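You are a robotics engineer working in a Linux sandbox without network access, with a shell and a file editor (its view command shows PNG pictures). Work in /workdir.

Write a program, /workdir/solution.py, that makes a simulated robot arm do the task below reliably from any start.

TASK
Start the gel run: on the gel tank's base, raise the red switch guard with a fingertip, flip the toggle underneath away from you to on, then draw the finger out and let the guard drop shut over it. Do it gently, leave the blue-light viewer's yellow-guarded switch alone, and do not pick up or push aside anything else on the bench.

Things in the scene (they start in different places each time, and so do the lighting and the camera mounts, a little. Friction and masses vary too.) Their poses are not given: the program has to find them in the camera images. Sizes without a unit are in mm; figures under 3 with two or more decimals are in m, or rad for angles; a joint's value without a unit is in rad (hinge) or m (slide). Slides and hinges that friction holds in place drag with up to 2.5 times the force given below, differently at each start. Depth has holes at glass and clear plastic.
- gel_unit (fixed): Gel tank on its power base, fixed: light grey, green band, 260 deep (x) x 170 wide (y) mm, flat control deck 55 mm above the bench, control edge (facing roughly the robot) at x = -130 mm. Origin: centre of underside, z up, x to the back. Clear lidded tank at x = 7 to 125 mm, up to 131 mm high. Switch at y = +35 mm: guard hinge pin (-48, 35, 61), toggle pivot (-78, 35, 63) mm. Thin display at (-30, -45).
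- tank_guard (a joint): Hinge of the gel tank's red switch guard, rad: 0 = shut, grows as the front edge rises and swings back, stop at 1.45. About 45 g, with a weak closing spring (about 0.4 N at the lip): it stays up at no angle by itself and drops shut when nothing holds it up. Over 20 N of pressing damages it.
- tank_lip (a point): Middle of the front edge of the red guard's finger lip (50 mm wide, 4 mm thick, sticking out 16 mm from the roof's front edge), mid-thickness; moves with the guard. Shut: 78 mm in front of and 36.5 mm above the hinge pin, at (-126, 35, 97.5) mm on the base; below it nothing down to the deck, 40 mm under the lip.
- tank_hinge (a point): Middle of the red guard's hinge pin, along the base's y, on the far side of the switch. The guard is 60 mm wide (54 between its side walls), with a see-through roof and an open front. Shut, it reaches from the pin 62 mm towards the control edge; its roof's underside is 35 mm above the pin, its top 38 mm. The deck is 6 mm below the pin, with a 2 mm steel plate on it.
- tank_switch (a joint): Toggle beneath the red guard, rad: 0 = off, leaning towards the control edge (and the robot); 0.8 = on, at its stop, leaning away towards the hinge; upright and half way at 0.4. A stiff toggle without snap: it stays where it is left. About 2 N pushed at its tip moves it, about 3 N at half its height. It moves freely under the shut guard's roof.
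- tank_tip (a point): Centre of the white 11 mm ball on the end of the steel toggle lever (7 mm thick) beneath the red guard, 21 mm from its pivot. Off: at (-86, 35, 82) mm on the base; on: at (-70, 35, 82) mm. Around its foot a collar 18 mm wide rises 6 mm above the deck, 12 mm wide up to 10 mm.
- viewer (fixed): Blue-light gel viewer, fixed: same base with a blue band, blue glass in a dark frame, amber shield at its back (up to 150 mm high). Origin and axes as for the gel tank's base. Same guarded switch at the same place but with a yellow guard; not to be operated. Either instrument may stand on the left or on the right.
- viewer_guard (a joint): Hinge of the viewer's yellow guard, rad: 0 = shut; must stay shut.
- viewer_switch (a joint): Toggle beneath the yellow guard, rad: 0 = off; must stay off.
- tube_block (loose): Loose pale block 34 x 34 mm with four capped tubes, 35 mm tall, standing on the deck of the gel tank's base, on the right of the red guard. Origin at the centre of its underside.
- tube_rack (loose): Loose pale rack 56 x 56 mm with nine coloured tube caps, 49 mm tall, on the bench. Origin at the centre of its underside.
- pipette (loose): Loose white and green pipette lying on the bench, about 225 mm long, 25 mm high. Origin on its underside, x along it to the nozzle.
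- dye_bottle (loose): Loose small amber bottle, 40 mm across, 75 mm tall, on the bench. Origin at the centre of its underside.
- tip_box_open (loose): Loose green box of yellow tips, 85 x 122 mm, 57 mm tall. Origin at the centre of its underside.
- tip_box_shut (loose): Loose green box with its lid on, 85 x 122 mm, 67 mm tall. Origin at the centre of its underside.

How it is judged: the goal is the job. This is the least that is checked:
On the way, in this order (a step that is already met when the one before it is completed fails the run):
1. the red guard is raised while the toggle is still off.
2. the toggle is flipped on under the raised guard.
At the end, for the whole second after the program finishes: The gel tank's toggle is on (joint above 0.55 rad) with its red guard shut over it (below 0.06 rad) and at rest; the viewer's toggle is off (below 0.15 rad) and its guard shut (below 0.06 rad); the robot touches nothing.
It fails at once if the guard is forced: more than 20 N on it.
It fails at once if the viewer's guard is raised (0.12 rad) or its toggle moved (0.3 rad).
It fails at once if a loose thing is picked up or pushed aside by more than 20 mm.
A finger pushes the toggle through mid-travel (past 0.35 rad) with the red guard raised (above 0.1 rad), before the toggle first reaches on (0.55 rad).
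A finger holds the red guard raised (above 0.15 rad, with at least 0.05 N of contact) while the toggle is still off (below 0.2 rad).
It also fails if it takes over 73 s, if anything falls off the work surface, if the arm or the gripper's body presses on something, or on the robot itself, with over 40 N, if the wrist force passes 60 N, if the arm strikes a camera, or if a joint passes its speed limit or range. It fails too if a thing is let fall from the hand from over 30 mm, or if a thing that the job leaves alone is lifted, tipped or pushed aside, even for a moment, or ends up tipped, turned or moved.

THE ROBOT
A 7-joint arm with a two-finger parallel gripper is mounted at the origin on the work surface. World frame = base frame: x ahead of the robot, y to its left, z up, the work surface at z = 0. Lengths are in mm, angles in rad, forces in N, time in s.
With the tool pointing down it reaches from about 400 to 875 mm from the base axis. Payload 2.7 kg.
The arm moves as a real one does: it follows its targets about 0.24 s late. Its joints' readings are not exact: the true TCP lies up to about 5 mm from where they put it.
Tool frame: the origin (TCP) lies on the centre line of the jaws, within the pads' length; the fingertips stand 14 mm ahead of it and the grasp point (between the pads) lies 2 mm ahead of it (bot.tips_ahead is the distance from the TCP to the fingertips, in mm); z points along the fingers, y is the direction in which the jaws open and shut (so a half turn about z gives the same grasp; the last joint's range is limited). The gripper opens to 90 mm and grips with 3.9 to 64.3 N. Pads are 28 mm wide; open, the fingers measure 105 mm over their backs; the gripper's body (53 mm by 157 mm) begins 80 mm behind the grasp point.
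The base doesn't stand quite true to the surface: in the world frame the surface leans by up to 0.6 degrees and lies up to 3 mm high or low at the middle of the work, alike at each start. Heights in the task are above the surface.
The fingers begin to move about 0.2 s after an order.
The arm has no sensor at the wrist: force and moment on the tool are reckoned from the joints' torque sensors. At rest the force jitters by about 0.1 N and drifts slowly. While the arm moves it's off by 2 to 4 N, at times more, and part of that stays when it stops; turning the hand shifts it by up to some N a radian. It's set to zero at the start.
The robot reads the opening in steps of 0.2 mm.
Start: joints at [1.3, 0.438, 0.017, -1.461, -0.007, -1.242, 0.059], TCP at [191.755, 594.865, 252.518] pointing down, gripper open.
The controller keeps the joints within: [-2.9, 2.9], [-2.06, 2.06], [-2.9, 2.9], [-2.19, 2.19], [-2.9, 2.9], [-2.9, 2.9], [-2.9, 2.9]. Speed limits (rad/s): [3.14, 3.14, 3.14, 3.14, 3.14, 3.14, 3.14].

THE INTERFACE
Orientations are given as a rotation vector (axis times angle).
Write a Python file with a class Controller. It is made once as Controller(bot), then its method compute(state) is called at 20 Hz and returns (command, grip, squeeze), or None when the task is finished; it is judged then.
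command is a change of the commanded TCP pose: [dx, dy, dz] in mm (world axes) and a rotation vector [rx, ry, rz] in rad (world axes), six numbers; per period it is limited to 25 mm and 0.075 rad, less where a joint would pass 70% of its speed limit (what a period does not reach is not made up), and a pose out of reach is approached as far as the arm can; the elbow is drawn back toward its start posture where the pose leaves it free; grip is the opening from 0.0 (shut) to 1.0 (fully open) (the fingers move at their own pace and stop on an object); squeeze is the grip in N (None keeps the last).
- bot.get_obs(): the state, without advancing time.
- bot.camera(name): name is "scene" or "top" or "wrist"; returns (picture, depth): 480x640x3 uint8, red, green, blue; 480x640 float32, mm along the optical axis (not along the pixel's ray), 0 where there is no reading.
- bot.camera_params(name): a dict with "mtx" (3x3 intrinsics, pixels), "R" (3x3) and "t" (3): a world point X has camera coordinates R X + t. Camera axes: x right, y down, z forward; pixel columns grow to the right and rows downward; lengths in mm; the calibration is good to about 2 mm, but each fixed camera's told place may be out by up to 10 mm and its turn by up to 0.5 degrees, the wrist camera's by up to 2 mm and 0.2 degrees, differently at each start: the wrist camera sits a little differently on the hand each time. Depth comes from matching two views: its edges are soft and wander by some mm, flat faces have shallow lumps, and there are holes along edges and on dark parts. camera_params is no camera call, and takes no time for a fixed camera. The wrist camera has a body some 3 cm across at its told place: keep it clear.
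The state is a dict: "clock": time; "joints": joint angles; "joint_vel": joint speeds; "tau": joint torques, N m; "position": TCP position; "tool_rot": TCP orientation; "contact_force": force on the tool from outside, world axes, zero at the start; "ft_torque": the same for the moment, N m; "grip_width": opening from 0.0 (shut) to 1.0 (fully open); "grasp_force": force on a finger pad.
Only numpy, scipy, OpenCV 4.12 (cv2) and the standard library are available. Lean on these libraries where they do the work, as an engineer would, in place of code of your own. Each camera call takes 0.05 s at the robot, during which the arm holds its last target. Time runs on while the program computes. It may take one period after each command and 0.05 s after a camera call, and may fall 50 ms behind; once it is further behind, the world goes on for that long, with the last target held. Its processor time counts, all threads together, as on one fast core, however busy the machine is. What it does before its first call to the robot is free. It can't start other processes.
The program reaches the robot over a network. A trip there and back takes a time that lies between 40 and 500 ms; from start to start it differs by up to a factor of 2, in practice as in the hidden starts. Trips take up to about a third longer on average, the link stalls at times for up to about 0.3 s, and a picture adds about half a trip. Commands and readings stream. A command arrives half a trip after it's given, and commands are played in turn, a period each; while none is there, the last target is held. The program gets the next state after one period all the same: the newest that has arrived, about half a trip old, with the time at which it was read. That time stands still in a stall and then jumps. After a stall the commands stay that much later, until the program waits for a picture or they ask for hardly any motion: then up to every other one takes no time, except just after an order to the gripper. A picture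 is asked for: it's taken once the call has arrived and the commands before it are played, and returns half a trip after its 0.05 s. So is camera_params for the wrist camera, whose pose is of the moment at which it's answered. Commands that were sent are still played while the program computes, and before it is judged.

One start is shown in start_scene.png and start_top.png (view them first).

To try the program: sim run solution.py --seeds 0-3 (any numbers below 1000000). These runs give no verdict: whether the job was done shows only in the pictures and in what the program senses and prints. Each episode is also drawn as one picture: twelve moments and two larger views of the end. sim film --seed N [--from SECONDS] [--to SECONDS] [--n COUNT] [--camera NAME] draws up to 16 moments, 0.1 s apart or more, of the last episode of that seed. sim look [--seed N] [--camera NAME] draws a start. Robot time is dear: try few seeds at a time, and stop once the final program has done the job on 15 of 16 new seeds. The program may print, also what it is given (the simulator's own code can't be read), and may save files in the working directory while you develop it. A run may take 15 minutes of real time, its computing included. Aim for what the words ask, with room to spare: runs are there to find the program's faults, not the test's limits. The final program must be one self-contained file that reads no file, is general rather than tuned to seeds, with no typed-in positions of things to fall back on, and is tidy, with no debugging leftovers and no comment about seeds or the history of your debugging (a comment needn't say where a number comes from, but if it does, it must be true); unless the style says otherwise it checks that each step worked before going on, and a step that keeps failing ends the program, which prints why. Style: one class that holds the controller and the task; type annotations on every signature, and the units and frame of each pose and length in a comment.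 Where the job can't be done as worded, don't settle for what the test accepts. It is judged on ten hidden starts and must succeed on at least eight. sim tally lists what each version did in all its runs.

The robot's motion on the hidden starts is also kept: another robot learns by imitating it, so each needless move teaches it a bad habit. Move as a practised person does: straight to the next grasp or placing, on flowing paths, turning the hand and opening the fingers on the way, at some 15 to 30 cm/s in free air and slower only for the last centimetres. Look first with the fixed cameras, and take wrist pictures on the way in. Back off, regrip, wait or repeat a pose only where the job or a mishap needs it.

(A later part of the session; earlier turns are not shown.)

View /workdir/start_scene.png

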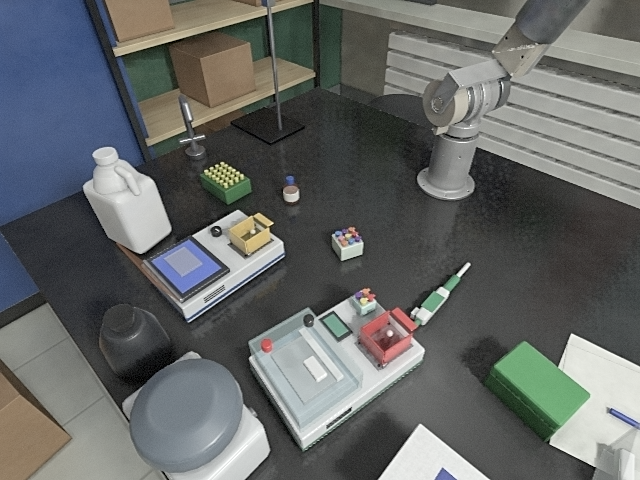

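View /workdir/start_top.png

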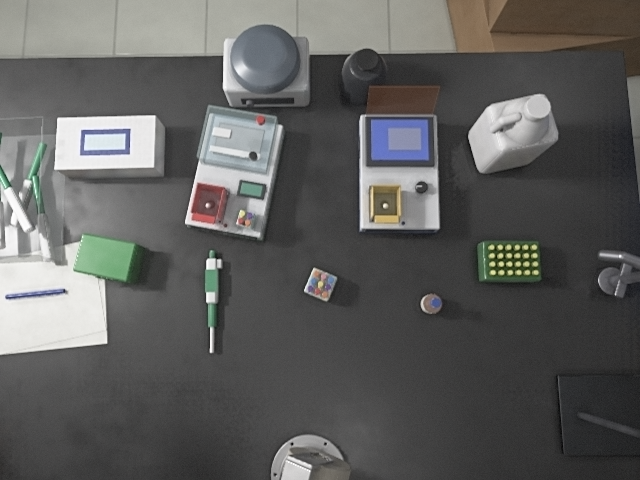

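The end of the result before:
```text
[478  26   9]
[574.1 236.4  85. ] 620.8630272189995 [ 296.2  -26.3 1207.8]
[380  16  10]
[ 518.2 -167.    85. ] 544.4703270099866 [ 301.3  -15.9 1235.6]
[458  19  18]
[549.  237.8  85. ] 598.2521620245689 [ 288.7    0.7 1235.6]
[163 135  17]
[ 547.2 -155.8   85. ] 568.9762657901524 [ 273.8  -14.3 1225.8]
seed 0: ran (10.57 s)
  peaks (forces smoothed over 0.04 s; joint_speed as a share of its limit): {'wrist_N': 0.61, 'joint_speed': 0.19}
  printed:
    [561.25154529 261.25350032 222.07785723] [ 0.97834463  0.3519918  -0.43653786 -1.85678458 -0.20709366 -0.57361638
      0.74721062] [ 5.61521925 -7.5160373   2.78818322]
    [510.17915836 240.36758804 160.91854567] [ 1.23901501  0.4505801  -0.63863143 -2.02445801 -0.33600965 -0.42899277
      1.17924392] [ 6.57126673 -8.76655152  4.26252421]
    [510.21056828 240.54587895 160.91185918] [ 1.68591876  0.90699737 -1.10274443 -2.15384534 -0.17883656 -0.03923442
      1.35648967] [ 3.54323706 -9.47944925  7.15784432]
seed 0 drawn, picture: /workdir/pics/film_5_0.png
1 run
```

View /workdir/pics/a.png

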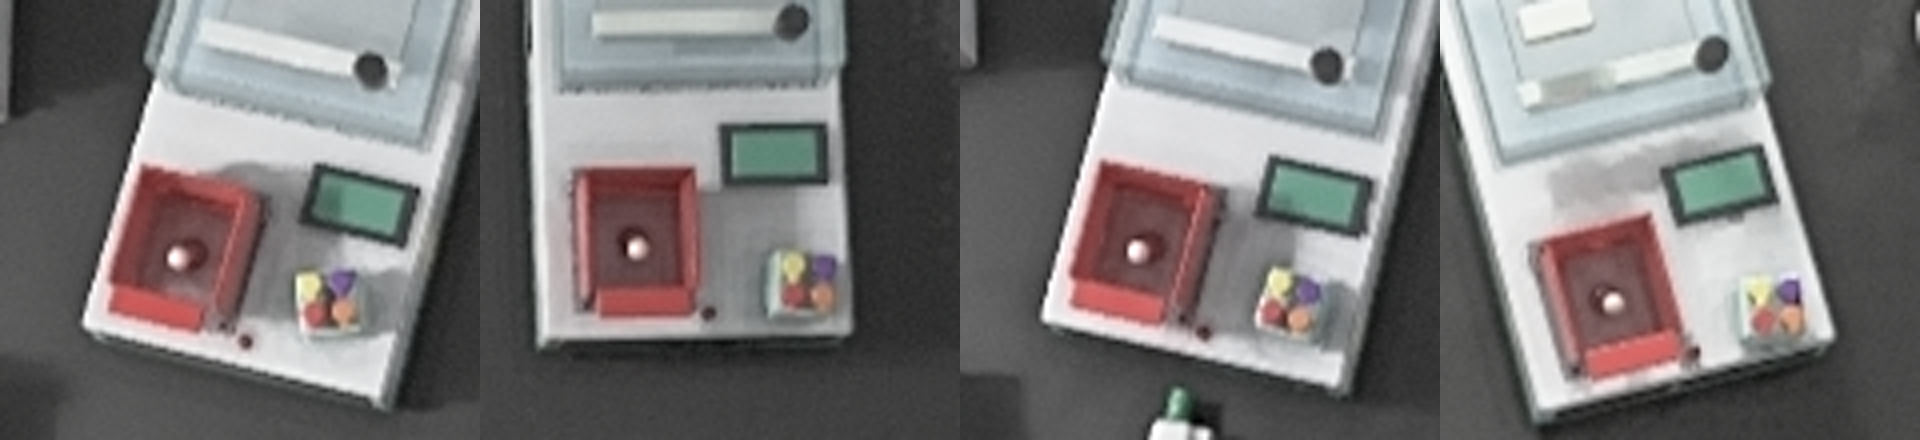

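```bash
cd /workdir; cat > dev/fit.py <<'E'
import pickle,numpy as np,cv2
from scipy.spatial.transform import Rotation as Ro
from scipy.optimize import least_squares
np.set_printoptions(precision=3,suppress=True,linewidth=150)
log,pics=pickle.load(open('data/kin.pkl','rb'))
Q=np.array([s['joints'] for s in log]);P=np.array([s['position'] for s in log]);R=Ro.from_rotvec([s['tool_rot'] for s in log])
import itertools
def frames(Q,sg):
    r=Ro.identity(len(Q));out=[]
    for i,a in enumerate('zyzyzyz'):
        r=r*Ro.from_euler(a,Q[:,i:i+1]*sg[i]);out.append(r)
    return out
best=[]
for sg in itertools.product([1,-1],repeat=7):
    e=frames(Q,sg)[-1].inv()*R
    best.append(((e*e[0].inv()).magnitude().max(),sg,e[0].as_rotvec()))
best.sort(key=lambda x:x[0]);print(best[:3])
sg=best[0][1];F=frames(Q,sg)
A=np.concatenate([np.tile([0,0,1.],(len(Q),1))[...,None]]+[F[i].as_matrix()[:,:,[2]] for i in(1,3,6)],2).reshape(-1,4)
x=np.linalg.lstsq(A,P.ravel(),rcond=None)[0];print(x,np.abs(A@x-P.ravel()).max())
A=np.concatenate([np.tile([0,0,1.],(len(Q),1))[...,None]]+[F[i].as_matrix()[:,:,[0,2]] for i in(2,3,6)],2).reshape(-1,7)
x=np.linalg.lstsq(A,P.ravel(),rcond=None)[0];print(x,np.abs(A@x-P.ravel()).max())
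rows=[]
for d in pics:
    z=d['wrist'][1];h=cv2.applyColorMap(np.clip((z-100)*.8,0,255).astype('u1'),cv2.COLORMAP_TURBO);h[z==0]=0
    rows.append(np.hstack([d['wrist'][0][...,::-1],h,d['scene'][0][...,::-1]]))
cv2.imwrite('pics/a.png',np.vstack(rows))
for s in log[::5]:print(round(s['clock'],2),s['position'],s['contact_force'],s['grip_width'])
E
python3 dev/fit.py
```

View /workdir/pics/a.png

View /workdir/pics/film_5_0.png

```text
[(np.float64(1.363200991525393e-15), (1, 1, 1, -1, 1, -1, 1), array([-0.   ,  0.   ,  3.142])), (np.float64(0.7415588615738764), (-1, -1, 1, 1, 1, 1, 1), array([0.001, 0.   , 0.541])), (np.float64(0.801975204531234), (1, 1, 1, -1, -1, -1, 1), array([-0.001, -0.022,  3.137]))]
[372.104 423.979 429.733 342.196] 41.71305370935505
[255.514 -62.33  502.09   18.711 424.452 -68.116 331.041] 28.920725151099305
0.0 [191.578 594.504 251.601] [0. 0. 0.] 1.0005580357142858
0.18 [191.593 594.502 251.604] [0.048 0.067 0.017] 1.0005580357142858
0.43 [193.238 592.612 250.214] [-0.908  0.298 -0.376] 0.8331919642857143
0.68 [211.848 576.056 249.881] [-1.21   1.077 -0.746] 0.5111941964285714
0.94 [249.392 543.164 247.686] [ 0.782 -0.615  0.217] 0.15463169642857144
1.19 [294.785 502.431 243.993] [2.138 0.643 0.504] 0.005457589285714286
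1.43 [345.118 456.907 239.706] [ 2.944 -0.99   1.534] 0.005457589285714286
1.69 [401.27  405.743 234.793] [ 3.18  -2.706  1.463] 0.005457589285714286
1.94 [453.498 358.008 233.604] [ 5.509 -3.133  2.681] 0.005457589285714286
2.17 [496.502 318.407 231.211] [ 5.376 -4.574  2.459] 0.005457589285714286
2.44 [533.985 283.267 224.69 ] [ 5.878 -5.812  3.309] 0.005457589285714286
2.69 [552.467 263.853 219.266] [ 5.579 -7.146  3.163] 0.005457589285714286
2.94 [559.941 257.299 220.807] [ 6.743 -6.612  3.734] 0.005457589285714286
4.06 [560.822 260.924 221.646] [ 5.525 -6.734  3.166] 0.005457589285714286
4.31 [559.805 259.208 219.931] [ 6.855 -6.808  2.77 ] 0.005457589285714286
4.56 [552.228 259.664 214.027] [ 7.008 -7.379  4.528] 0.005457589285714286
4.81 [539.252 254.871 199.083] [ 6.068 -7.859  4.264] 0.005457589285714286
5.04 [525.363 249.629 181.969] [ 6.939 -8.585  5.018] 0.005457589285714286
5.31 [513.457 244.614 167.328] [ 7.061 -8.514  3.69 ] 0.005457589285714286
5.56 [510.67  241.256 162.144] [ 6.393 -8.921  4.368] 0.005457589285714286
6.63 [510.182 240.375 160.919] [ 6.508 -8.632  4.209] 0.005457589285714286
6.88 [510.357 240.514 161.097] [ 6.273 -8.269  3.9  ] 0.005457589285714286
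7.14 [510.338 240.305 160.593] [ 5.431 -7.881  5.079] 0.005457589285714286
7.39 [510.121 240.384 158.99 ] [ 6.068 -8.915  5.331] 0.005457589285714286
7.64 [509.992 240.284 157.99 ] [ 6.343 -7.56   5.69 ] 0.005457589285714286
7.88 [509.656 240.485 158.8  ] [ 5.389 -7.997  6.767] 0.005457589285714286
8.13 [509.866 240.666 160.344] [ 5.181 -7.902  6.336] 0.005457589285714286
```

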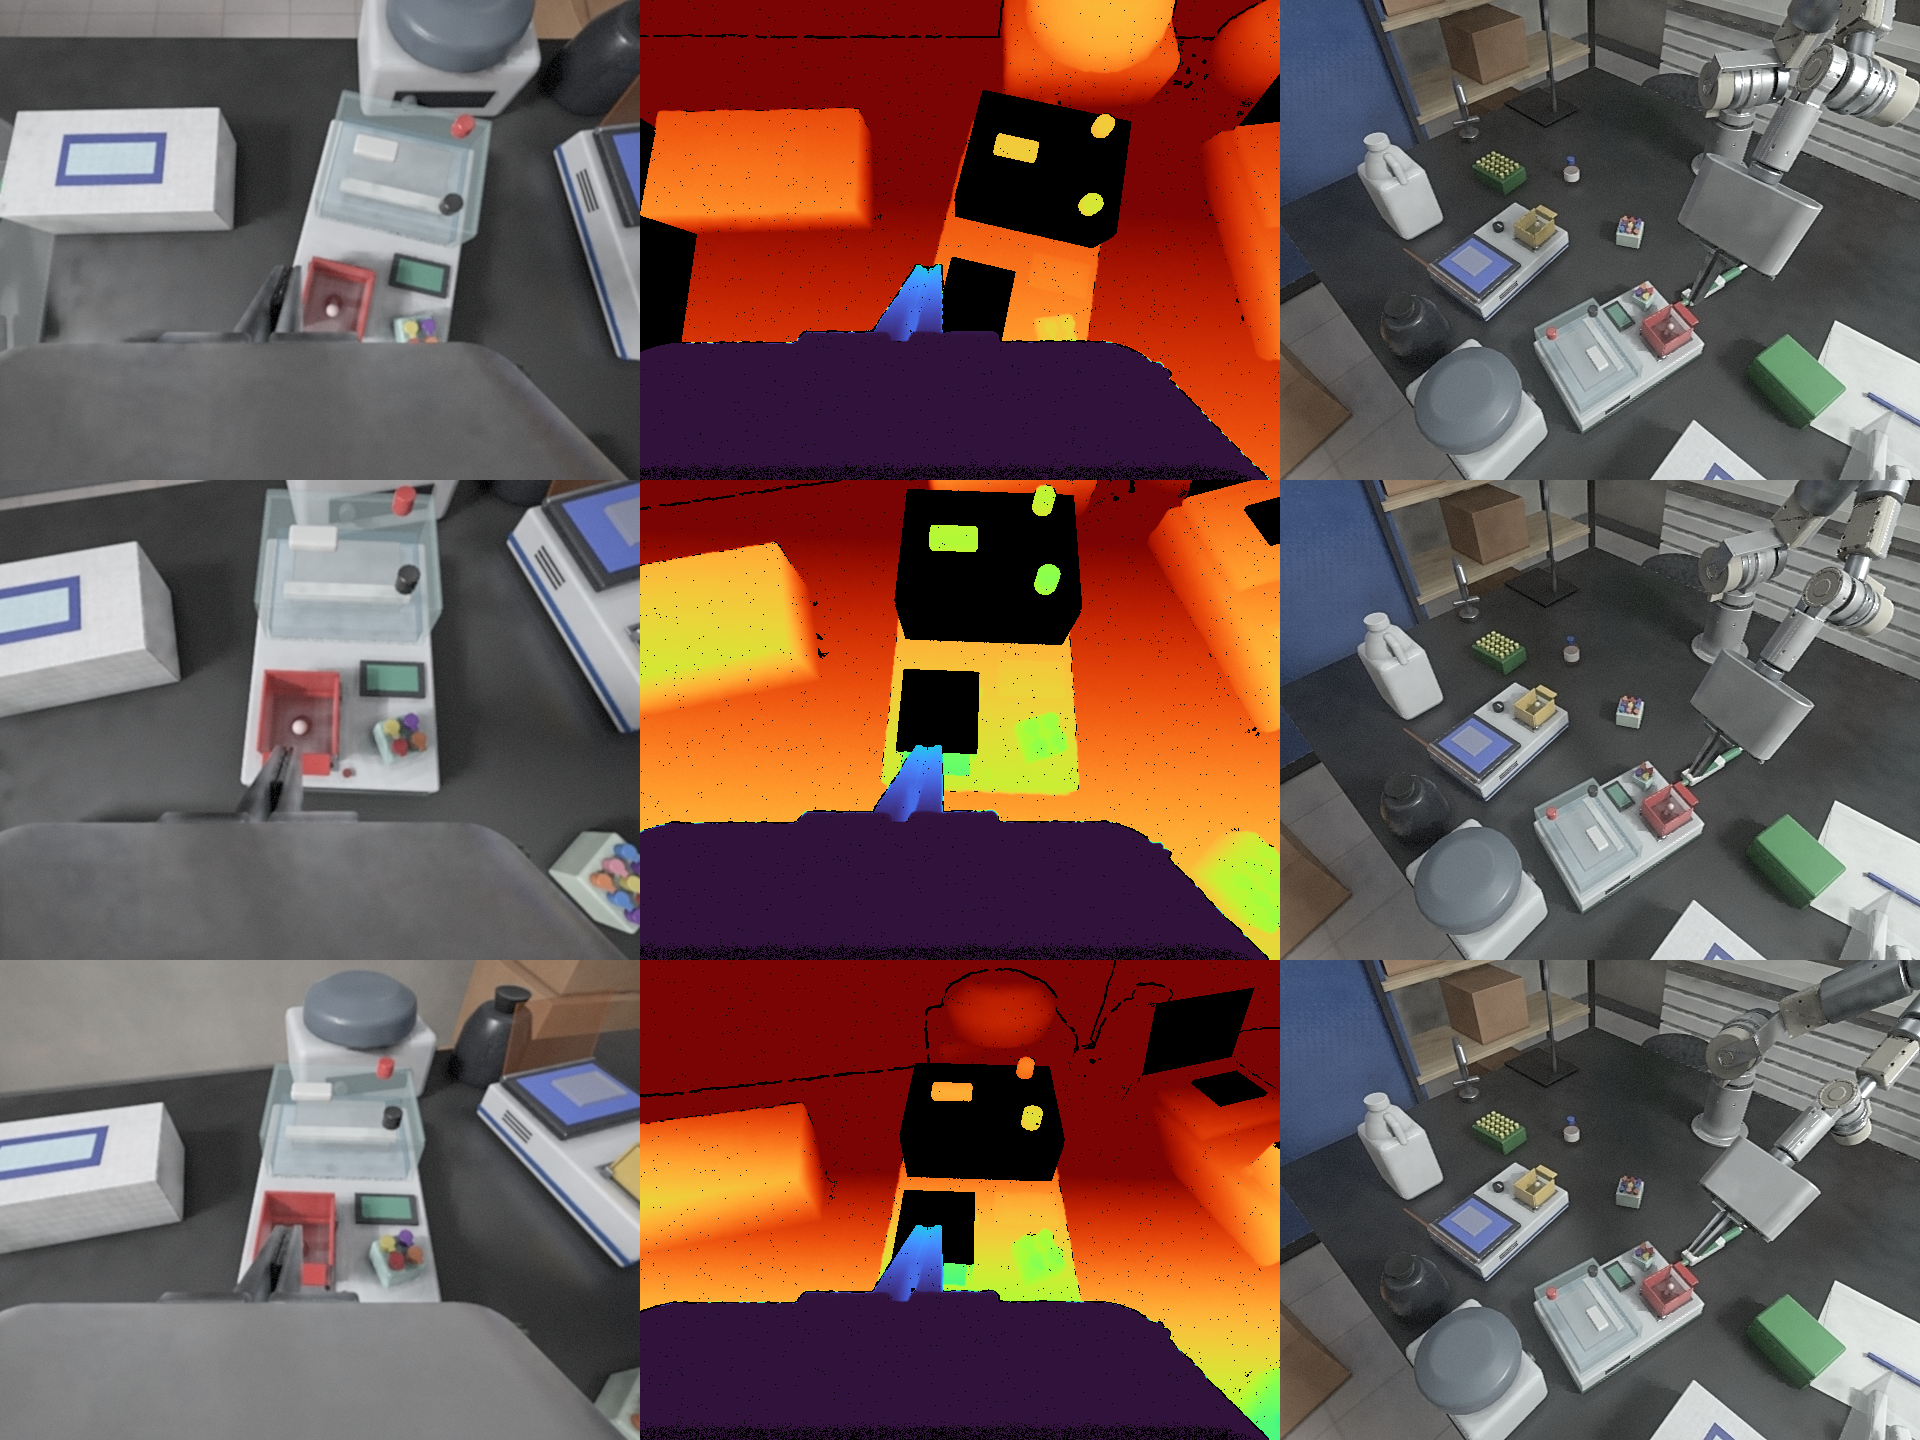

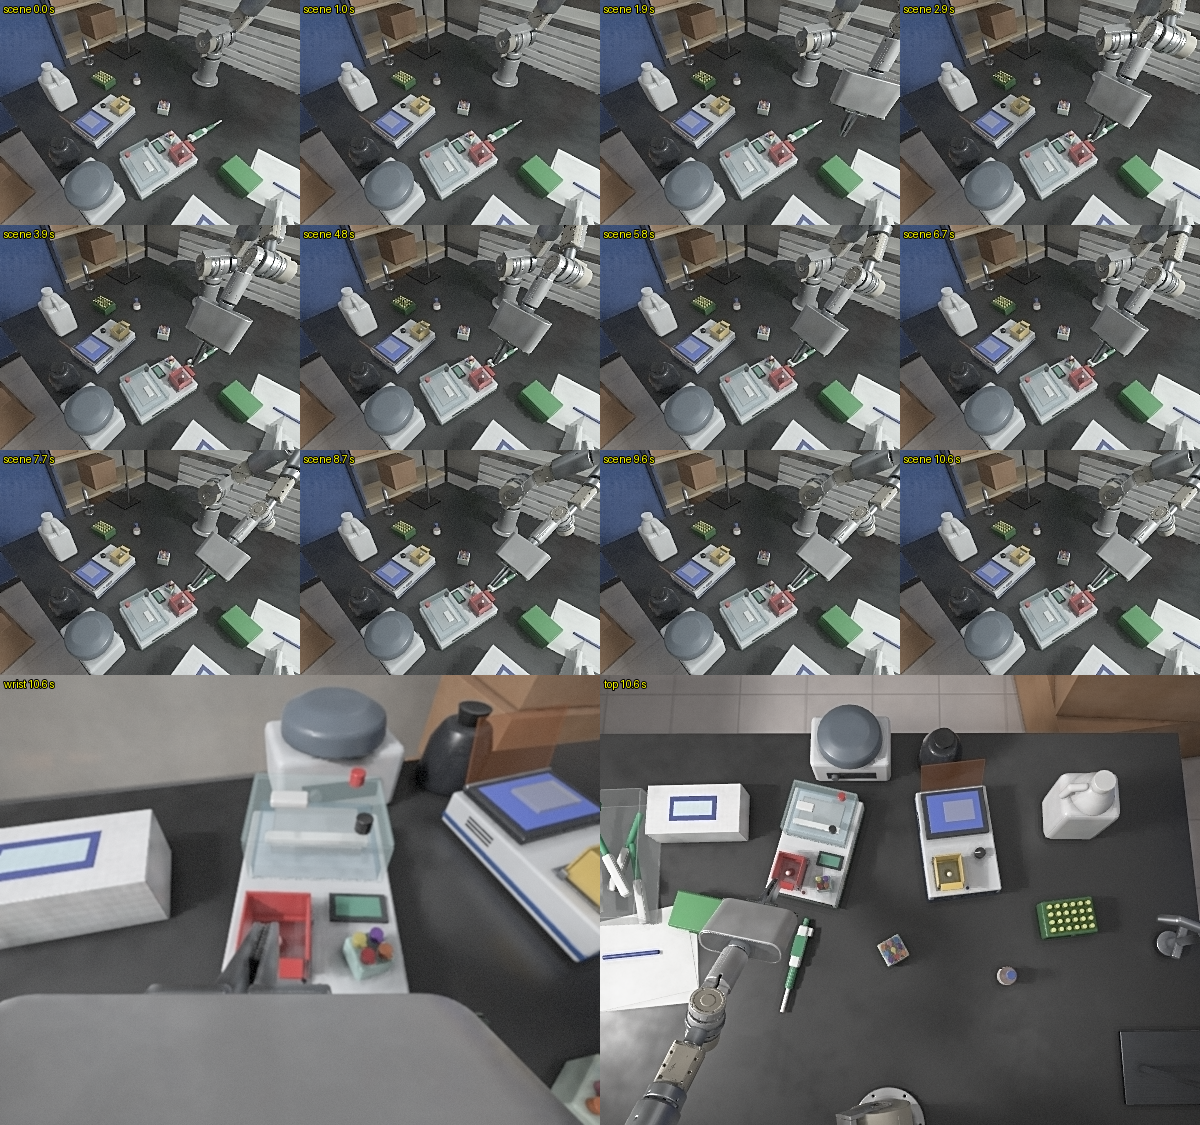

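```bash
cd /workdir; cat >> dev/fit.py <<'E'
print('-----')
A=np.concatenate([np.tile(np.eye(3),(len(Q),1,1))]+[F[i].as_matrix() for i in range(7)],2).reshape(-1,24)
x=np.linalg.lstsq(A,P.ravel(),rcond=1e-9)[0];print(x.reshape(-1,3),np.abs(A@x-P.ravel()).max())
d=pics[2]
cv2.imwrite('pics/a.png',np.hstack([cv2.resize(pics[1]['wrist'][0][170:350,220:400,::-1],None,fx=4,fy=4,interpolation=cv2.INTER_CUBIC),cv2.resize(pics[0]['scene'][0][220:340,360:480,::-1],None,fx=6,fy=6,interpolation=cv2.INTER_CUBIC),cv2.resize(pickle.load(open('data/g0.pkl','rb'))['wrist'][0][240:360,100:220,::-1],None,fx=6,fy=6,interpolation=cv2.INTER_CUBIC)]))
E
python3 dev/fit.py | sed -n '/-----/,$p'
```

View /workdir/pics/a.png

```text
-----
[[ -0.     -0.    129.39 ]
 [  0.     35.35  129.39 ]
 [ -0.     35.35  249.665]
 [  0.    -29.92  249.665]
 [  0.    -29.92  217.095]
 [ -0.    -21.85  217.095]
 [  0.    -21.85  158.845]
 [ -0.     -0.    158.845]] 7.105427357601002e-13
```

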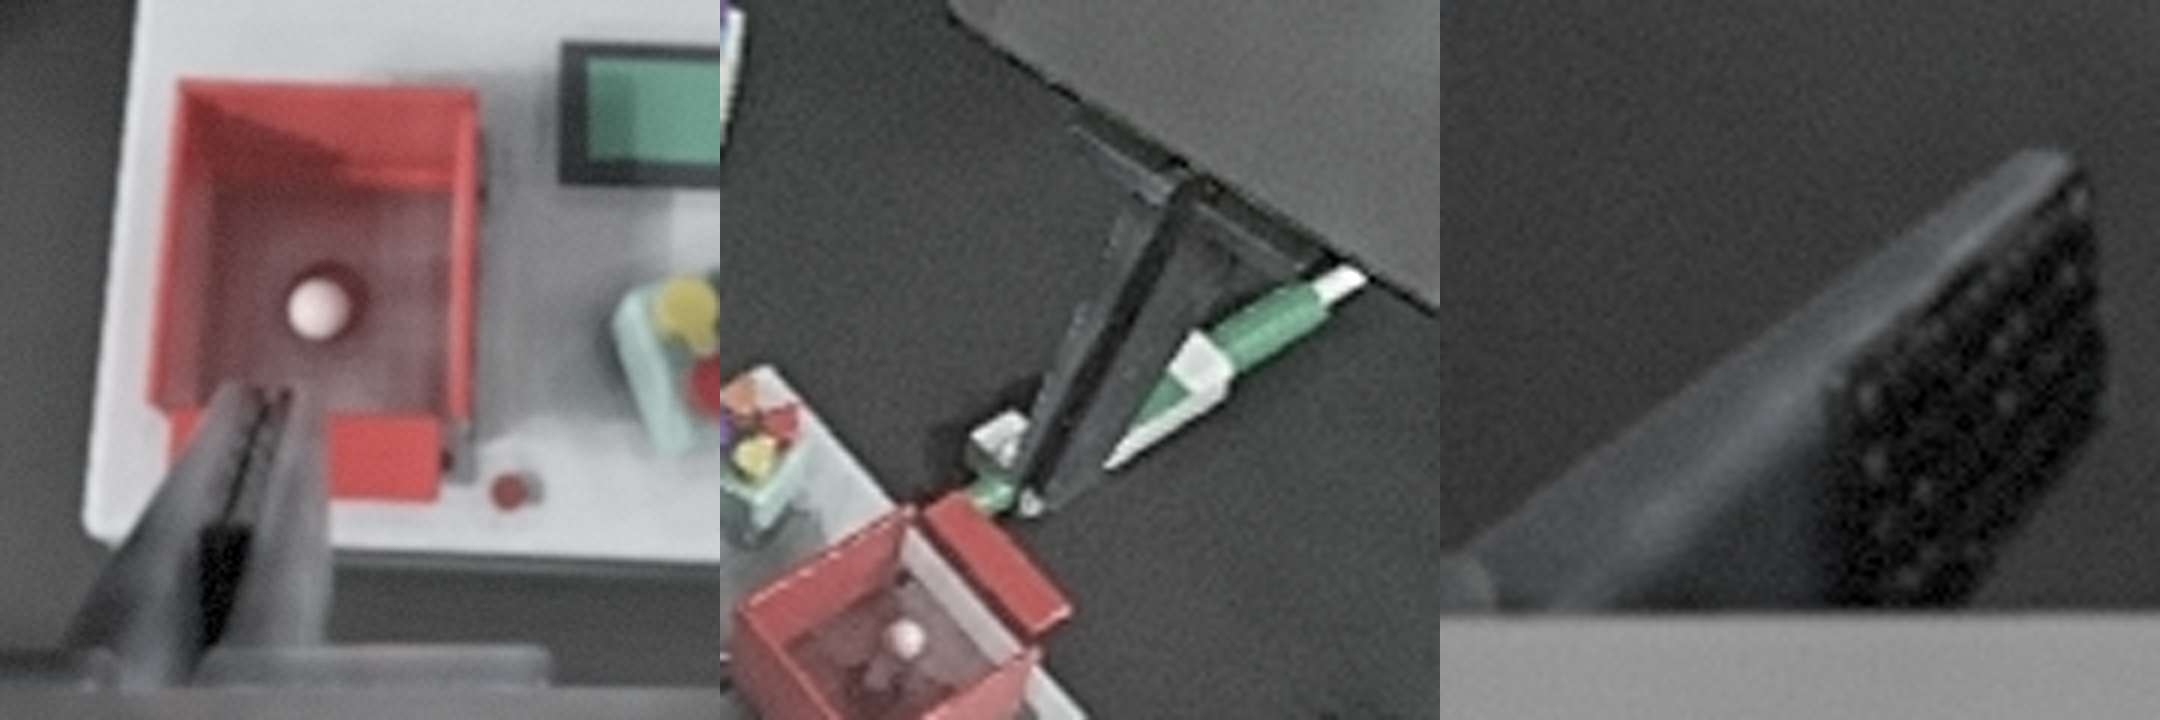

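```bash
cd /workdir; cat > dev/arm.py <<'E'
import numpy as np
from scipy.spatial.transform import Rotation as Ro
L=np.array([[0,0,129.39],[0,35.35,129.39],[0,35.35,249.665],[0,-29.92,249.665],[0,-29.92,217.095],[0,-21.85,217.095],[0,-21.85,158.845],[0,0,158.845]])
AX=np.array([[0,0,1],[0,1,0],[0,0,1],[0,-1,0],[0,0,1],[0,-1,0],[0,0,1.]])
q0=np.array([1.3,0.438,0.017,-1.461,-0.007,-1.242,0.059])
def fk(q):
    R=np.eye(3);p=L[0].copy();o=[];a=[]
    for i in range(7):
        o.append(p.copy());a.append(R@AX[i]);R=R@Ro.from_rotvec(AX[i]*q[i]).as_matrix();p=p+R@L[i+1]
    a=np.array(a);J=np.vstack([np.cross(a,p-np.array(o)).T/1000,a.T])
    return p,Ro.from_matrix(R@np.diag([-1,-1,1])),J
def ik(p,r,q=q0,k=.1,n=200):
    q=q.copy()
    for i in range(n):
        P,R,J=fk(q);e=np.r_[(p-P)/1000,(r*R.inv()).as_rotvec()]
        Ji=np.linalg.pinv(J);d=Ji@e+k*(np.eye(7)-Ji@J)@(q0-q)
        q+=d*min(1,.1/np.abs(d).max())
    return q
def tool(yaw,pitch):
    c,s=np.cos(pitch),np.sin(pitch)
    return Ro.from_euler('z',yaw)*Ro.from_matrix(np.array([[s,0,c],[0,-1,0],[c,0,-s]]))
if __name__=='__main__':
    np.set_printoptions(precision=2,suppress=True,linewidth=150)
    print(ik(np.array([560,260,220]),tool(0,1.1)),ik(np.array([510,240,160]),tool(-.2,1.05)),ik(np.array([510,240,160]),tool(-.2,.7)))
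    for p,yaw in(([440,-150,80],-.25),([440,-150,80],.25),([465,-167,80],0),([500,-150,80],.25),([450,220,80],.25),([500,236,80],-.25)):
        for t in(5,10,15,20,25):
            r=tool(yaw,np.radians(90-t));w=np.array(p)-317.7*r.as_matrix()[:,2]-[0,0,258.8]
            print(p,yaw,t,round(np.linalg.norm(w)),ik(np.array(p),r))
E
python3 dev/arm.py
cat > dev/fing.py <<'E'
import pickle,numpy as np,cv2
from scipy.spatial.transform import Rotation as Ro
np.set_printoptions(precision=1,suppress=True,linewidth=150)
log,pics=pickle.load(open('data/kin.pkl','rb'))
for d in [pics[0],pickle.load(open('data/g0.pkl','rb'))]:
    im,z,p=d['wrist'];st=d['st']
    v,u=np.mgrid[:480,:640]
    X=(np.dstack([u,v,u*0+1])@np.linalg.inv(p['mtx']).T*z[...,None]-p['t'])@p['R']
    T=((X-st['position'])@Ro.from_rotvec(st['tool_rot']).as_matrix())[(z>0)&(z<230)]
    for a in range(-90,25,5):
        s=T[(T[:,2]>=a)&(T[:,2]<a+5)]
        if len(s):print(a,len(s),np.percentile(s[:,0],[2,50,90,98]),np.percentile(s[:,1],[1,99]))
E
python3 dev/fing.py; for s in $(seq 10 25); do sim look --seed $s --camera top; done
```

```text
[ 1.13  0.43 -0.65 -1.82  0.01 -0.57  0.57] [ 1.42  0.62 -0.92 -1.95  0.2  -0.44  0.72] [ 1.69  0.95 -1.16 -2.08  0.55 -0.12  0.64]
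[440, -150, 80] -0.25 5 458 [ 0.13  0.45 -0.48 -2.03  0.35 -0.65 -0.32]
[440, -150, 80] -0.25 10 431 [ 0.13  0.41 -0.47 -2.1   0.37 -0.53 -0.35]
[440, -150, 80] -0.25 15 404 [ 0.1   0.36 -0.43 -2.16  0.4  -0.41 -0.38]
[440, -150, 80] -0.25 20 376 [ 0.04  0.32 -0.35 -2.24  0.43 -0.28 -0.42]
[440, -150, 80] -0.25 25 349 [-0.14  0.26 -0.15 -2.33  0.39 -0.13 -0.4 ]
[440, -150, 80] 0.25 5 463 [ 0.01  0.42 -0.37 -2.03  0.32 -0.66 -0.82]
[440, -150, 80] 0.25 10 441 [-0.04  0.38 -0.34 -2.08  0.41 -0.59 -0.93]
[440, -150, 80] 0.25 15 419 [-0.11  0.35 -0.31 -2.13  0.54 -0.52 -1.09]
[440, -150, 80] 0.25 20 397 [-0.18  0.33 -0.28 -2.17  0.72 -0.48 -1.3 ]
[440, -150, 80] 0.25 25 376 [-0.21  0.34 -0.33 -2.2   0.98 -0.49 -1.6 ]
[465, -167, 80] 0 5 488 [ 0.02  0.47 -0.4  -1.97  0.33 -0.68 -0.58]
[465, -167, 80] 0 10 462 [-0.01  0.43 -0.37 -2.03  0.39 -0.58 -0.66]
[465, -167, 80] 0 15 437 [-0.07  0.39 -0.33 -2.09  0.47 -0.48 -0.76]
[465, -167, 80] 0 20 411 [-0.15  0.35 -0.25 -2.15  0.59 -0.39 -0.9 ]
[465, -167, 80] 0 25 386 [-0.26  0.32 -0.18 -2.2   0.81 -0.31 -1.16]
[500, -150, 80] 0.25 5 517 [-0.01  0.49 -0.32 -1.9   0.3  -0.71 -0.76]
[500, -150, 80] 0.25 10 494 [-0.05  0.45 -0.29 -1.96  0.38 -0.63 -0.85]
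[500, -150, 80] 0.25 15 471 [-0.12  0.42 -0.25 -2.01  0.48 -0.55 -0.98]
[500, -150, 80] 0.25 20 449 [-0.19  0.39 -0.21 -2.06  0.63 -0.49 -1.15]
[500, -150, 80] 0.25 25 427 [-0.25  0.38 -0.2  -2.1   0.86 -0.46 -1.41]
[450, 220, 80] 0.25 5 493 [ 0.82  0.46 -0.35 -1.97  0.22 -0.66  0.09]
[450, 220, 80] 0.25 10 467 [ 0.86  0.44 -0.38 -2.03  0.21 -0.54  0.11]
[450, 220, 80] 0.25 15 440 [ 0.91  0.42 -0.4  -2.1   0.2  -0.41  0.13]
[450, 220, 80] 0.25 20 413 [ 0.97  0.41 -0.44 -2.16  0.2  -0.28  0.15]
[450, 220, 80] 0.25 25 386 [ 1.03  0.41 -0.48 -2.22  0.22 -0.15  0.16]
[500, 236, 80] -0.25 5 549 [ 0.87  0.59 -0.46 -1.8   0.28 -0.75  0.54]
[500, 236, 80] -0.25 10 529 [ 0.96  0.59 -0.52 -1.85  0.26 -0.65  0.59]
[500, 236, 80] -0.25 15 509 [ 1.06  0.6  -0.6  -1.9   0.25 -0.56  0.63]
[500, 236, 80] -0.25 20 489 [ 1.17  0.64 -0.69 -1.94  0.27 -0.46  0.66]
[500, 236, 80] -0.25 25 470 [ 1.28  0.69 -0.78 -1.97  0.31 -0.38  0.67]
-90 3714 [19.8 21.5 22.  22.2] [-58.3  68.7]
-85 389 [-8.9 19.5 20.7 21. ] [-53.6 100.5]
-80 461 [ 7.8 16.3 17.5 18. ] [-49.5  84. ]
-75 1314 [13.7 15.7 16.2 16.4] [-27.3  77.4]
-70 188 [ 3.5 14.6 15.6 15.9] [-61.6  86.5]
-65 195 [ 2.  11.  12.1 12.7] [-61.1  93.7]
-60 390 [ 3.6 10.9 11.4 11.6] [-47.6  88. ]
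-55 354 [ 2.  10.8 11.3 11.5] [-80.   28.9]
-50 314 [-0.6 10.7 11.3 11.4] [-31.7  12.9]
-45 299 [-3.2 10.5 11.1 11.3] [-48.6  14.5]
-40 365 [-2.9  9.1 11.1 11.3] [-33.4  12.3]
-35 389 [-2.4  9.6 11.  11.2] [-16.1  12. ]
-30 196 [-25.3  10.4  11.2  11.4] [ -8.8 138.4]
-25 184 [-1.5 10.4 11.  11.2] [-10.8  11.5]
-20 157 [-3.6 10.5 11.  11.1] [ -9.9 138.1]
-15 130 [ 0.2 10.4 10.9 11. ] [-11.7 113.2]
-10 124 [-29.5  10.2  10.8  11. ] [-10.9 162.2]
-5 105 [-71.8  10.1  10.7  10.9] [-22.9 196. ]
0 98 [-6.8 10.  10.7 11. ] [-70.5  10. ]
5 70 [-72.   10.   11.   11.3] [ -5.4 205.2]
10 24 [ 6.2  9.4 10.3 10.9] [-6.8  8.9]
15 17 [-138.8    8.     8.9    9.3] [-22.7 227.7]
20 11 [-58.2 -43.3   6.2   7.2] [-15.5 146.3]
-90 1602 [13.4 22.4 22.9 23.1] [-60.5  76.6]
-85 667 [11.4 17.3 20.1 20.6] [-70.7  80.6]
-80 1278 [15.4 17.  17.5 17.8] [-71.6  77.1]
-75 769 [12.6 16.8 17.2 17.5] [-72.2  83.3]
-70 253 [ 9.1 12.1 14.7 15.3] [-81.2  85.6]
-65 499 [ 6.9 11.8 12.5 12.9] [-79.8  89.5]
-60 538 [ 3.5 11.2 12.4 12.7] [-73.8  74.8]
-55 547 [ 1.2 10.7 12.3 12.6] [-62.1  89.5]
-50 512 [-2.   9.3 12.3 12.7] [-56.9  86.8]
-45 524 [-4.3  7.7 12.2 12.4] [-58.4  97.6]
-40 1026 [-6.6  4.5 12.  12.5] [-52.3  55.1]
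-35 550 [-9.2  6.8 12.3 12.7] [-52.7  55.9]
-30 470 [-11.6   6.8  12.2  12.5] [-53.3  57.7]
-25 463 [-12.2   4.7  12.2  12.6] [-55.6  56.1]
-20 412 [-12.8   4.6  12.   12.5] [-50.1  58.8]
-15 374 [-15.2   4.7  11.9  12.3] [-55.8  59.6]
-10 331 [-18.    4.5  11.8  12.3] [-54.  59.]
-5 306 [-16.5   4.   11.8  12.4] [-52.3  59.6]
0 279 [-20.8   3.7  11.6  12.4] [-54.9  51.7]
5 179 [-22.9   4.4  11.5  12.3] [-53.9  57.7]
10 60 [-30.3   3.1  11.1  11.6] [-63.3 112.8]
15 36 [-27.   -4.8   8.4   9.7] [-62.4  68.1]
20 28 [-66.   -1.2   6.1   7.7] [-70.3 169.6]
picture: /workdir/pics/look_2.png
picture: /workdir/pics/look_3.png
picture: /workdir/pics/look_4.png
picture: /workdir/pics/look_5.png
picture: /workdir/pics/look_6.png
picture: /workdir/pics/look_7.png
picture: /workdir/pics/look_8.png
picture: /workdir/pics/look_9.png
picture: /workdir/pics/look_10.png
picture: /workdir/pics/look_11.png
picture: /workdir/pics/look_12.png
picture: /workdir/pics/look_13.png
picture: /workdir/pics/look_14.png
picture: /workdir/pics/look_15.png
picture: /workdir/pics/look_16.png
picture: /workdir/pics/look_17.png
```

```bash
cd /workdir; python3 - <<'E'
import cv2,numpy as np,pickle
p=pickle.load(open('data/g0.pkl','rb'))['top'][2]
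ims=[cv2.imread(f'pics/look_{i}.png') for i in range(2,18)]
for im in ims:
    hsv=cv2.cvtColor(im,cv2.COLOR_BGR2HSV)
    m=(((hsv[...,0]<8)|(hsv[...,0]>170))&(hsv[...,1]>110)&(hsv[...,2]>50)).astype('u1')
    n,l,s,c=cv2.connectedComponentsWithStats(m)
    o=np.argsort(-s[1:,4])[:3]+1;i=o[0]
    C=-p['R'].T@p['t'];r=p['R'].T@np.linalg.inv(p['mtx'])@[*c[i],1];X=C+r*(85-C[2])/r[2];print(s[o,4],X.round(),np.hypot(*X[:2]).round())
cv2.imwrite('pics/a.png',np.vstack([np.hstack([i[40:380,100:560] for i in ims[k:k+4]]) for k in range(0,16,4)]))
E
```

View /workdir/pics/a.png

```text
[291  14] [608. 222.  85.] 648.0
[350  12   8] [530. 217.  85.] 573.0
[160 152  18] [ 573. -158.   85.] 594.0
[124  17  17] [ 500. -125.   85.] 516.0
[185 183  25] [ 593. -161.   85.] 615.0
[7 5 2] [555. 233.  85.] 602.0
[162 146  22] [ 577. -189.   85.] 607.0
[153 110  16] [552. 189.  85.] 584.0
[186 163  14] [ 629. -160.   85.] 649.0
[153 152  20] [ 565. -123.   85.] 579.0
[180 154  10] [ 577. -168.   85.] 601.0
[89 32 10] [530. 261.  85.] 591.0
[192 143  22] [ 576. -156.   85.] 597.0
[440  12   1] [594. 233.  85.] 638.0
[183 172  19] [ 513. -176.   85.] 542.0
[64  7  5] [511. 192.  85.] 546.0
```

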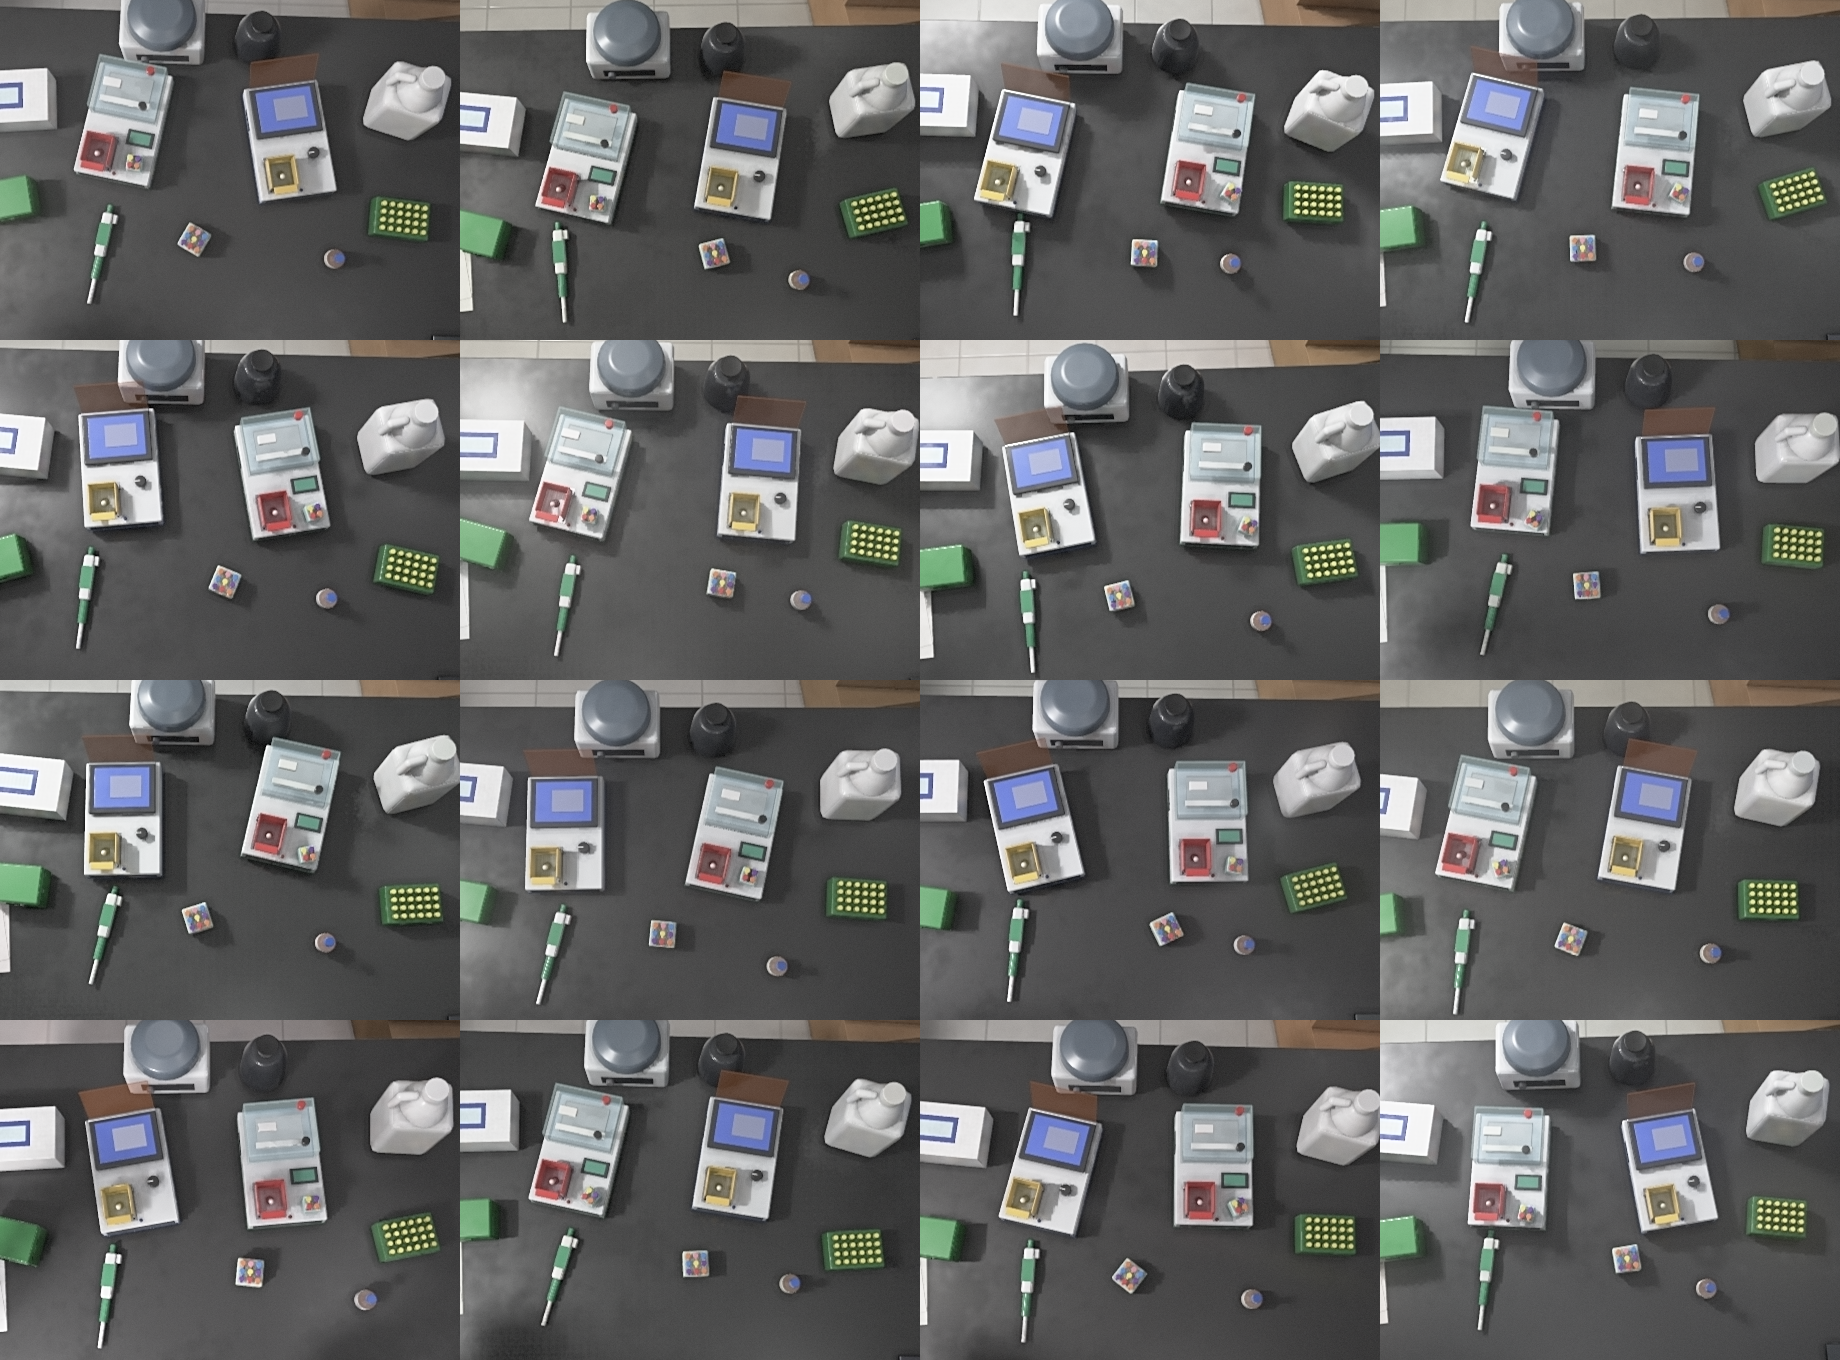

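```bash
cd /workdir; cat > dev/p1.py <<'E'
import pickle,numpy as np,cv2
np.set_printoptions(precision=2,suppress=True,linewidth=150)
log,pics=pickle.load(open('data/kin.pkl','rb'))
views=[pickle.load(open(f'data/g{k}.pkl','rb'))['top'] for k in range(4)]+[p['wrist'] for p in pics[:2]]
out=[]
for im,z,p in views:
    v,u=np.mgrid[:480,:640]
    rays=np.dstack([u,v,u*0+1])@np.linalg.inv(p['mtx']).T@p['R'];C=-p['R'].T@p['t']
    X=C+rays*z[...,None]
    hole=cv2.morphologyEx((z==0).astype('u1'),cv2.MORPH_OPEN,np.ones((3,3)))
    n,l,s,c=cv2.connectedComponentsWithStats(hole,connectivity=4)
    print('--')
    for i in range(1,n):
        if s[i,4]<200:continue
        m=l==i;r=rays[m];P=(C+r*((99-C[2])/r[:,2:]))[:,:2]
        rect=cv2.minAreaRect(P.astype('f4'));col=im[m].mean(0)
        print(s[i,4],np.array(rect[0]),np.array(rect[1]),round(rect[2],1),col)
        if 50<min(rect[1]) and max(rect[1])<75 and col[0]>col[1]*1.25:
            near=(np.linalg.norm(X[...,:2]-rect[0],axis=2)<110)&(z>0)&(abs(X[...,2]-55)<15)
            print('   deck',np.percentile(X[near][:,2],[10,25,50,75,90]))
            uu,vv=c[i].astype(int);w=int(s[i,2]*.9)
            a=im.copy();a[(z==0)&~cv2.erode((z==0).astype('u1'),np.ones((3,3))).astype(bool)]=(0,255,0)
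            out.append(cv2.resize(a[vv-w:vv+w,uu-w:uu+w,::-1],(480,480),interpolation=cv2.INTER_NEAREST))
cv2.imwrite('pics/a.png',np.hstack(out))
E
python3 dev/p1.py
```

View /workdir/pics/a.png

```text
--
275 [902.21 306.67] [181.49   9.29] 87.9 [97.56 94.96 93.85]
244 [ 755.35 -688.06] [ 10.81 155.17] 89.5 [69.41 67.17 67.6 ]
1852 [ 792.51 -153.38] [ 63.05 156.87] 6.1 [88.53 65.9  54.22]
4131 [701.11 156.64] [161.8  133.89] 75.7 [167.27 176.49 178.97]
5547 [608.78 570.8 ] [325.99 109.58] 5.3 [128.25 131.48 129.84]
727 [ 704.9  -163.48] [50.22 68.95] 6.0 [145.46 151.24 183.63]
880 [574.62 226.55] [61.19 65.87] 75.8 [128.18  78.87  79.49]
   deck [52.31 54.47 56.77 59.18 61.83]
876 [ 568.29 -137.87] [65.86 59.85] 6.4 [134.8  122.96  89.22]
--
344 [943.92  57.59] [166.07  48.9 ] 73.6 [116.98 118.92 119.48]
1687 [743.46 145.99] [159.43  57.58] 80.4 [93.74 71.4  59.65]
6698 [599.97 589.58] [330.08 160.23] 6.4 [124.74 128.6  126.66]
245 [ 676.01 -697.73] [  9.56 145.34] 89.4 [61.25 61.4  62.87]
3992 [ 664.42 -191.63] [134.13 157.29] 2.4 [147.43 156.51 158.33]
710 [655.69 141.11] [69.34 50.08] 80.3 [146.87 153.5  186.23]
853 [530.78 213.52] [60.   65.91] 80.4 [127.61 116.4   83.76]
866 [ 522.45 -163.11] [64.79 59.72] 1.2 [111.93  70.03  71.03]
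   deck [54.75 57.15 59.38 61.52 63.93]
--
229 [921.94  -5.27] [122.41  38.42] 57.9 [109.24 108.73 107.21]
234 [916.47 209.6 ] [ 42.25 124.87] 26.9 [128.31 127.56 124.86]
246 [907.43 385.98] [  9.76 158.57] 1.5 [101.43 100.45  97.95]
214 [ 910.89 -157.35] [125.26  19.02] 86.3 [103.38 102.    98.92]
1837 [ 781.43 -207.54] [152.33  65.67] 77.0 [94.66 71.72 59.98]
5596 [609.75 581.71] [330.77 118.03] 6.7 [137.89 140.8  140.43]
3975 [682.69 163.42] [160.17 134.25] 78.3 [172.37 181.82 185.98]
692 [ 692.86 -192.32] [68.87 51.01] 77.2 [146.64 152.69 187.96]
835 [ 572.88 -121.27] [60.33 65.97] 77.0 [131.6  120.15  88.27]
863 [552.19 227.42] [60.57 66.13] 78.3 [124.58  76.12  77.19]
   deck [54.62 57.09 59.19 61.27 63.79]
--
233 [922.7  174.38] [ 34.97 118.88] 44.9 [214.11 216.94 217.71]
250 [900.04   5.6 ] [140.54  40.56] 62.0 [202.55 203.5  201.79]
282 [885.8  355.48] [192.03  12.17] 88.5 [190.01 189.79 186.23]
1776 [760.4  217.53] [158.74  62.2 ] 87.2 [121.26 105.66  97.8 ]
3906 [ 664.48 -158.68] [132.48 158.49] 12.7 [190.86 200.57 201.25]
6202 [590.07 593.17] [324.97 129.36] 5.0 [128.37 132.8  129.59]
704 [672.1  202.37] [69.06 50.17] 87.2 [187.48 195.17 225.48]
850 [541.79 258.43] [60.07 65.61] 87.3 [146.69 136.43 100.16]
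854 [ 521.7  -157.06] [65.3  59.61] 13.0 [131.42  86.24  86.11]
   deck [43.19 44.93 47.21 49.87 53.84]
--
1012 [760.07 -77.45] [28.53 79.5 ] 48.2 [84.5  62.14 50.94]
19017 [693.94 161.02] [156.26 141.88] 76.5 [155.79 165.64 169.32]
758 [701.58 552.1 ] [93.88 13.79] 12.7 [139.26 142.71 142.98]
6020 [587.19 507.21] [124.92  50.9 ] 12.7 [117.56 120.4  121.34]
4516 [564.47 230.6 ] [61.76 67.26] 76.5 [131.24  89.45  91.37]
   deck [54.88 55.44 56.16 57.21 60.17]
--
528 [737.4  -70.05] [17.13 63.43] 5.5 [78.73 57.8  47.18]
24262 [691.84 160.35] [158.85 160.45] 76.2 [158.45 168.03 171.53]
1120 [687.96 -96.5 ] [30.54 59.68] 63.6 [130.86 135.73 160.33]
6330 [564.76 227.73] [60.22 66.35] 76.4 [137.12  84.53  86.15]
   deck [55.08 55.74 56.42 57.37 60.3 ]
```

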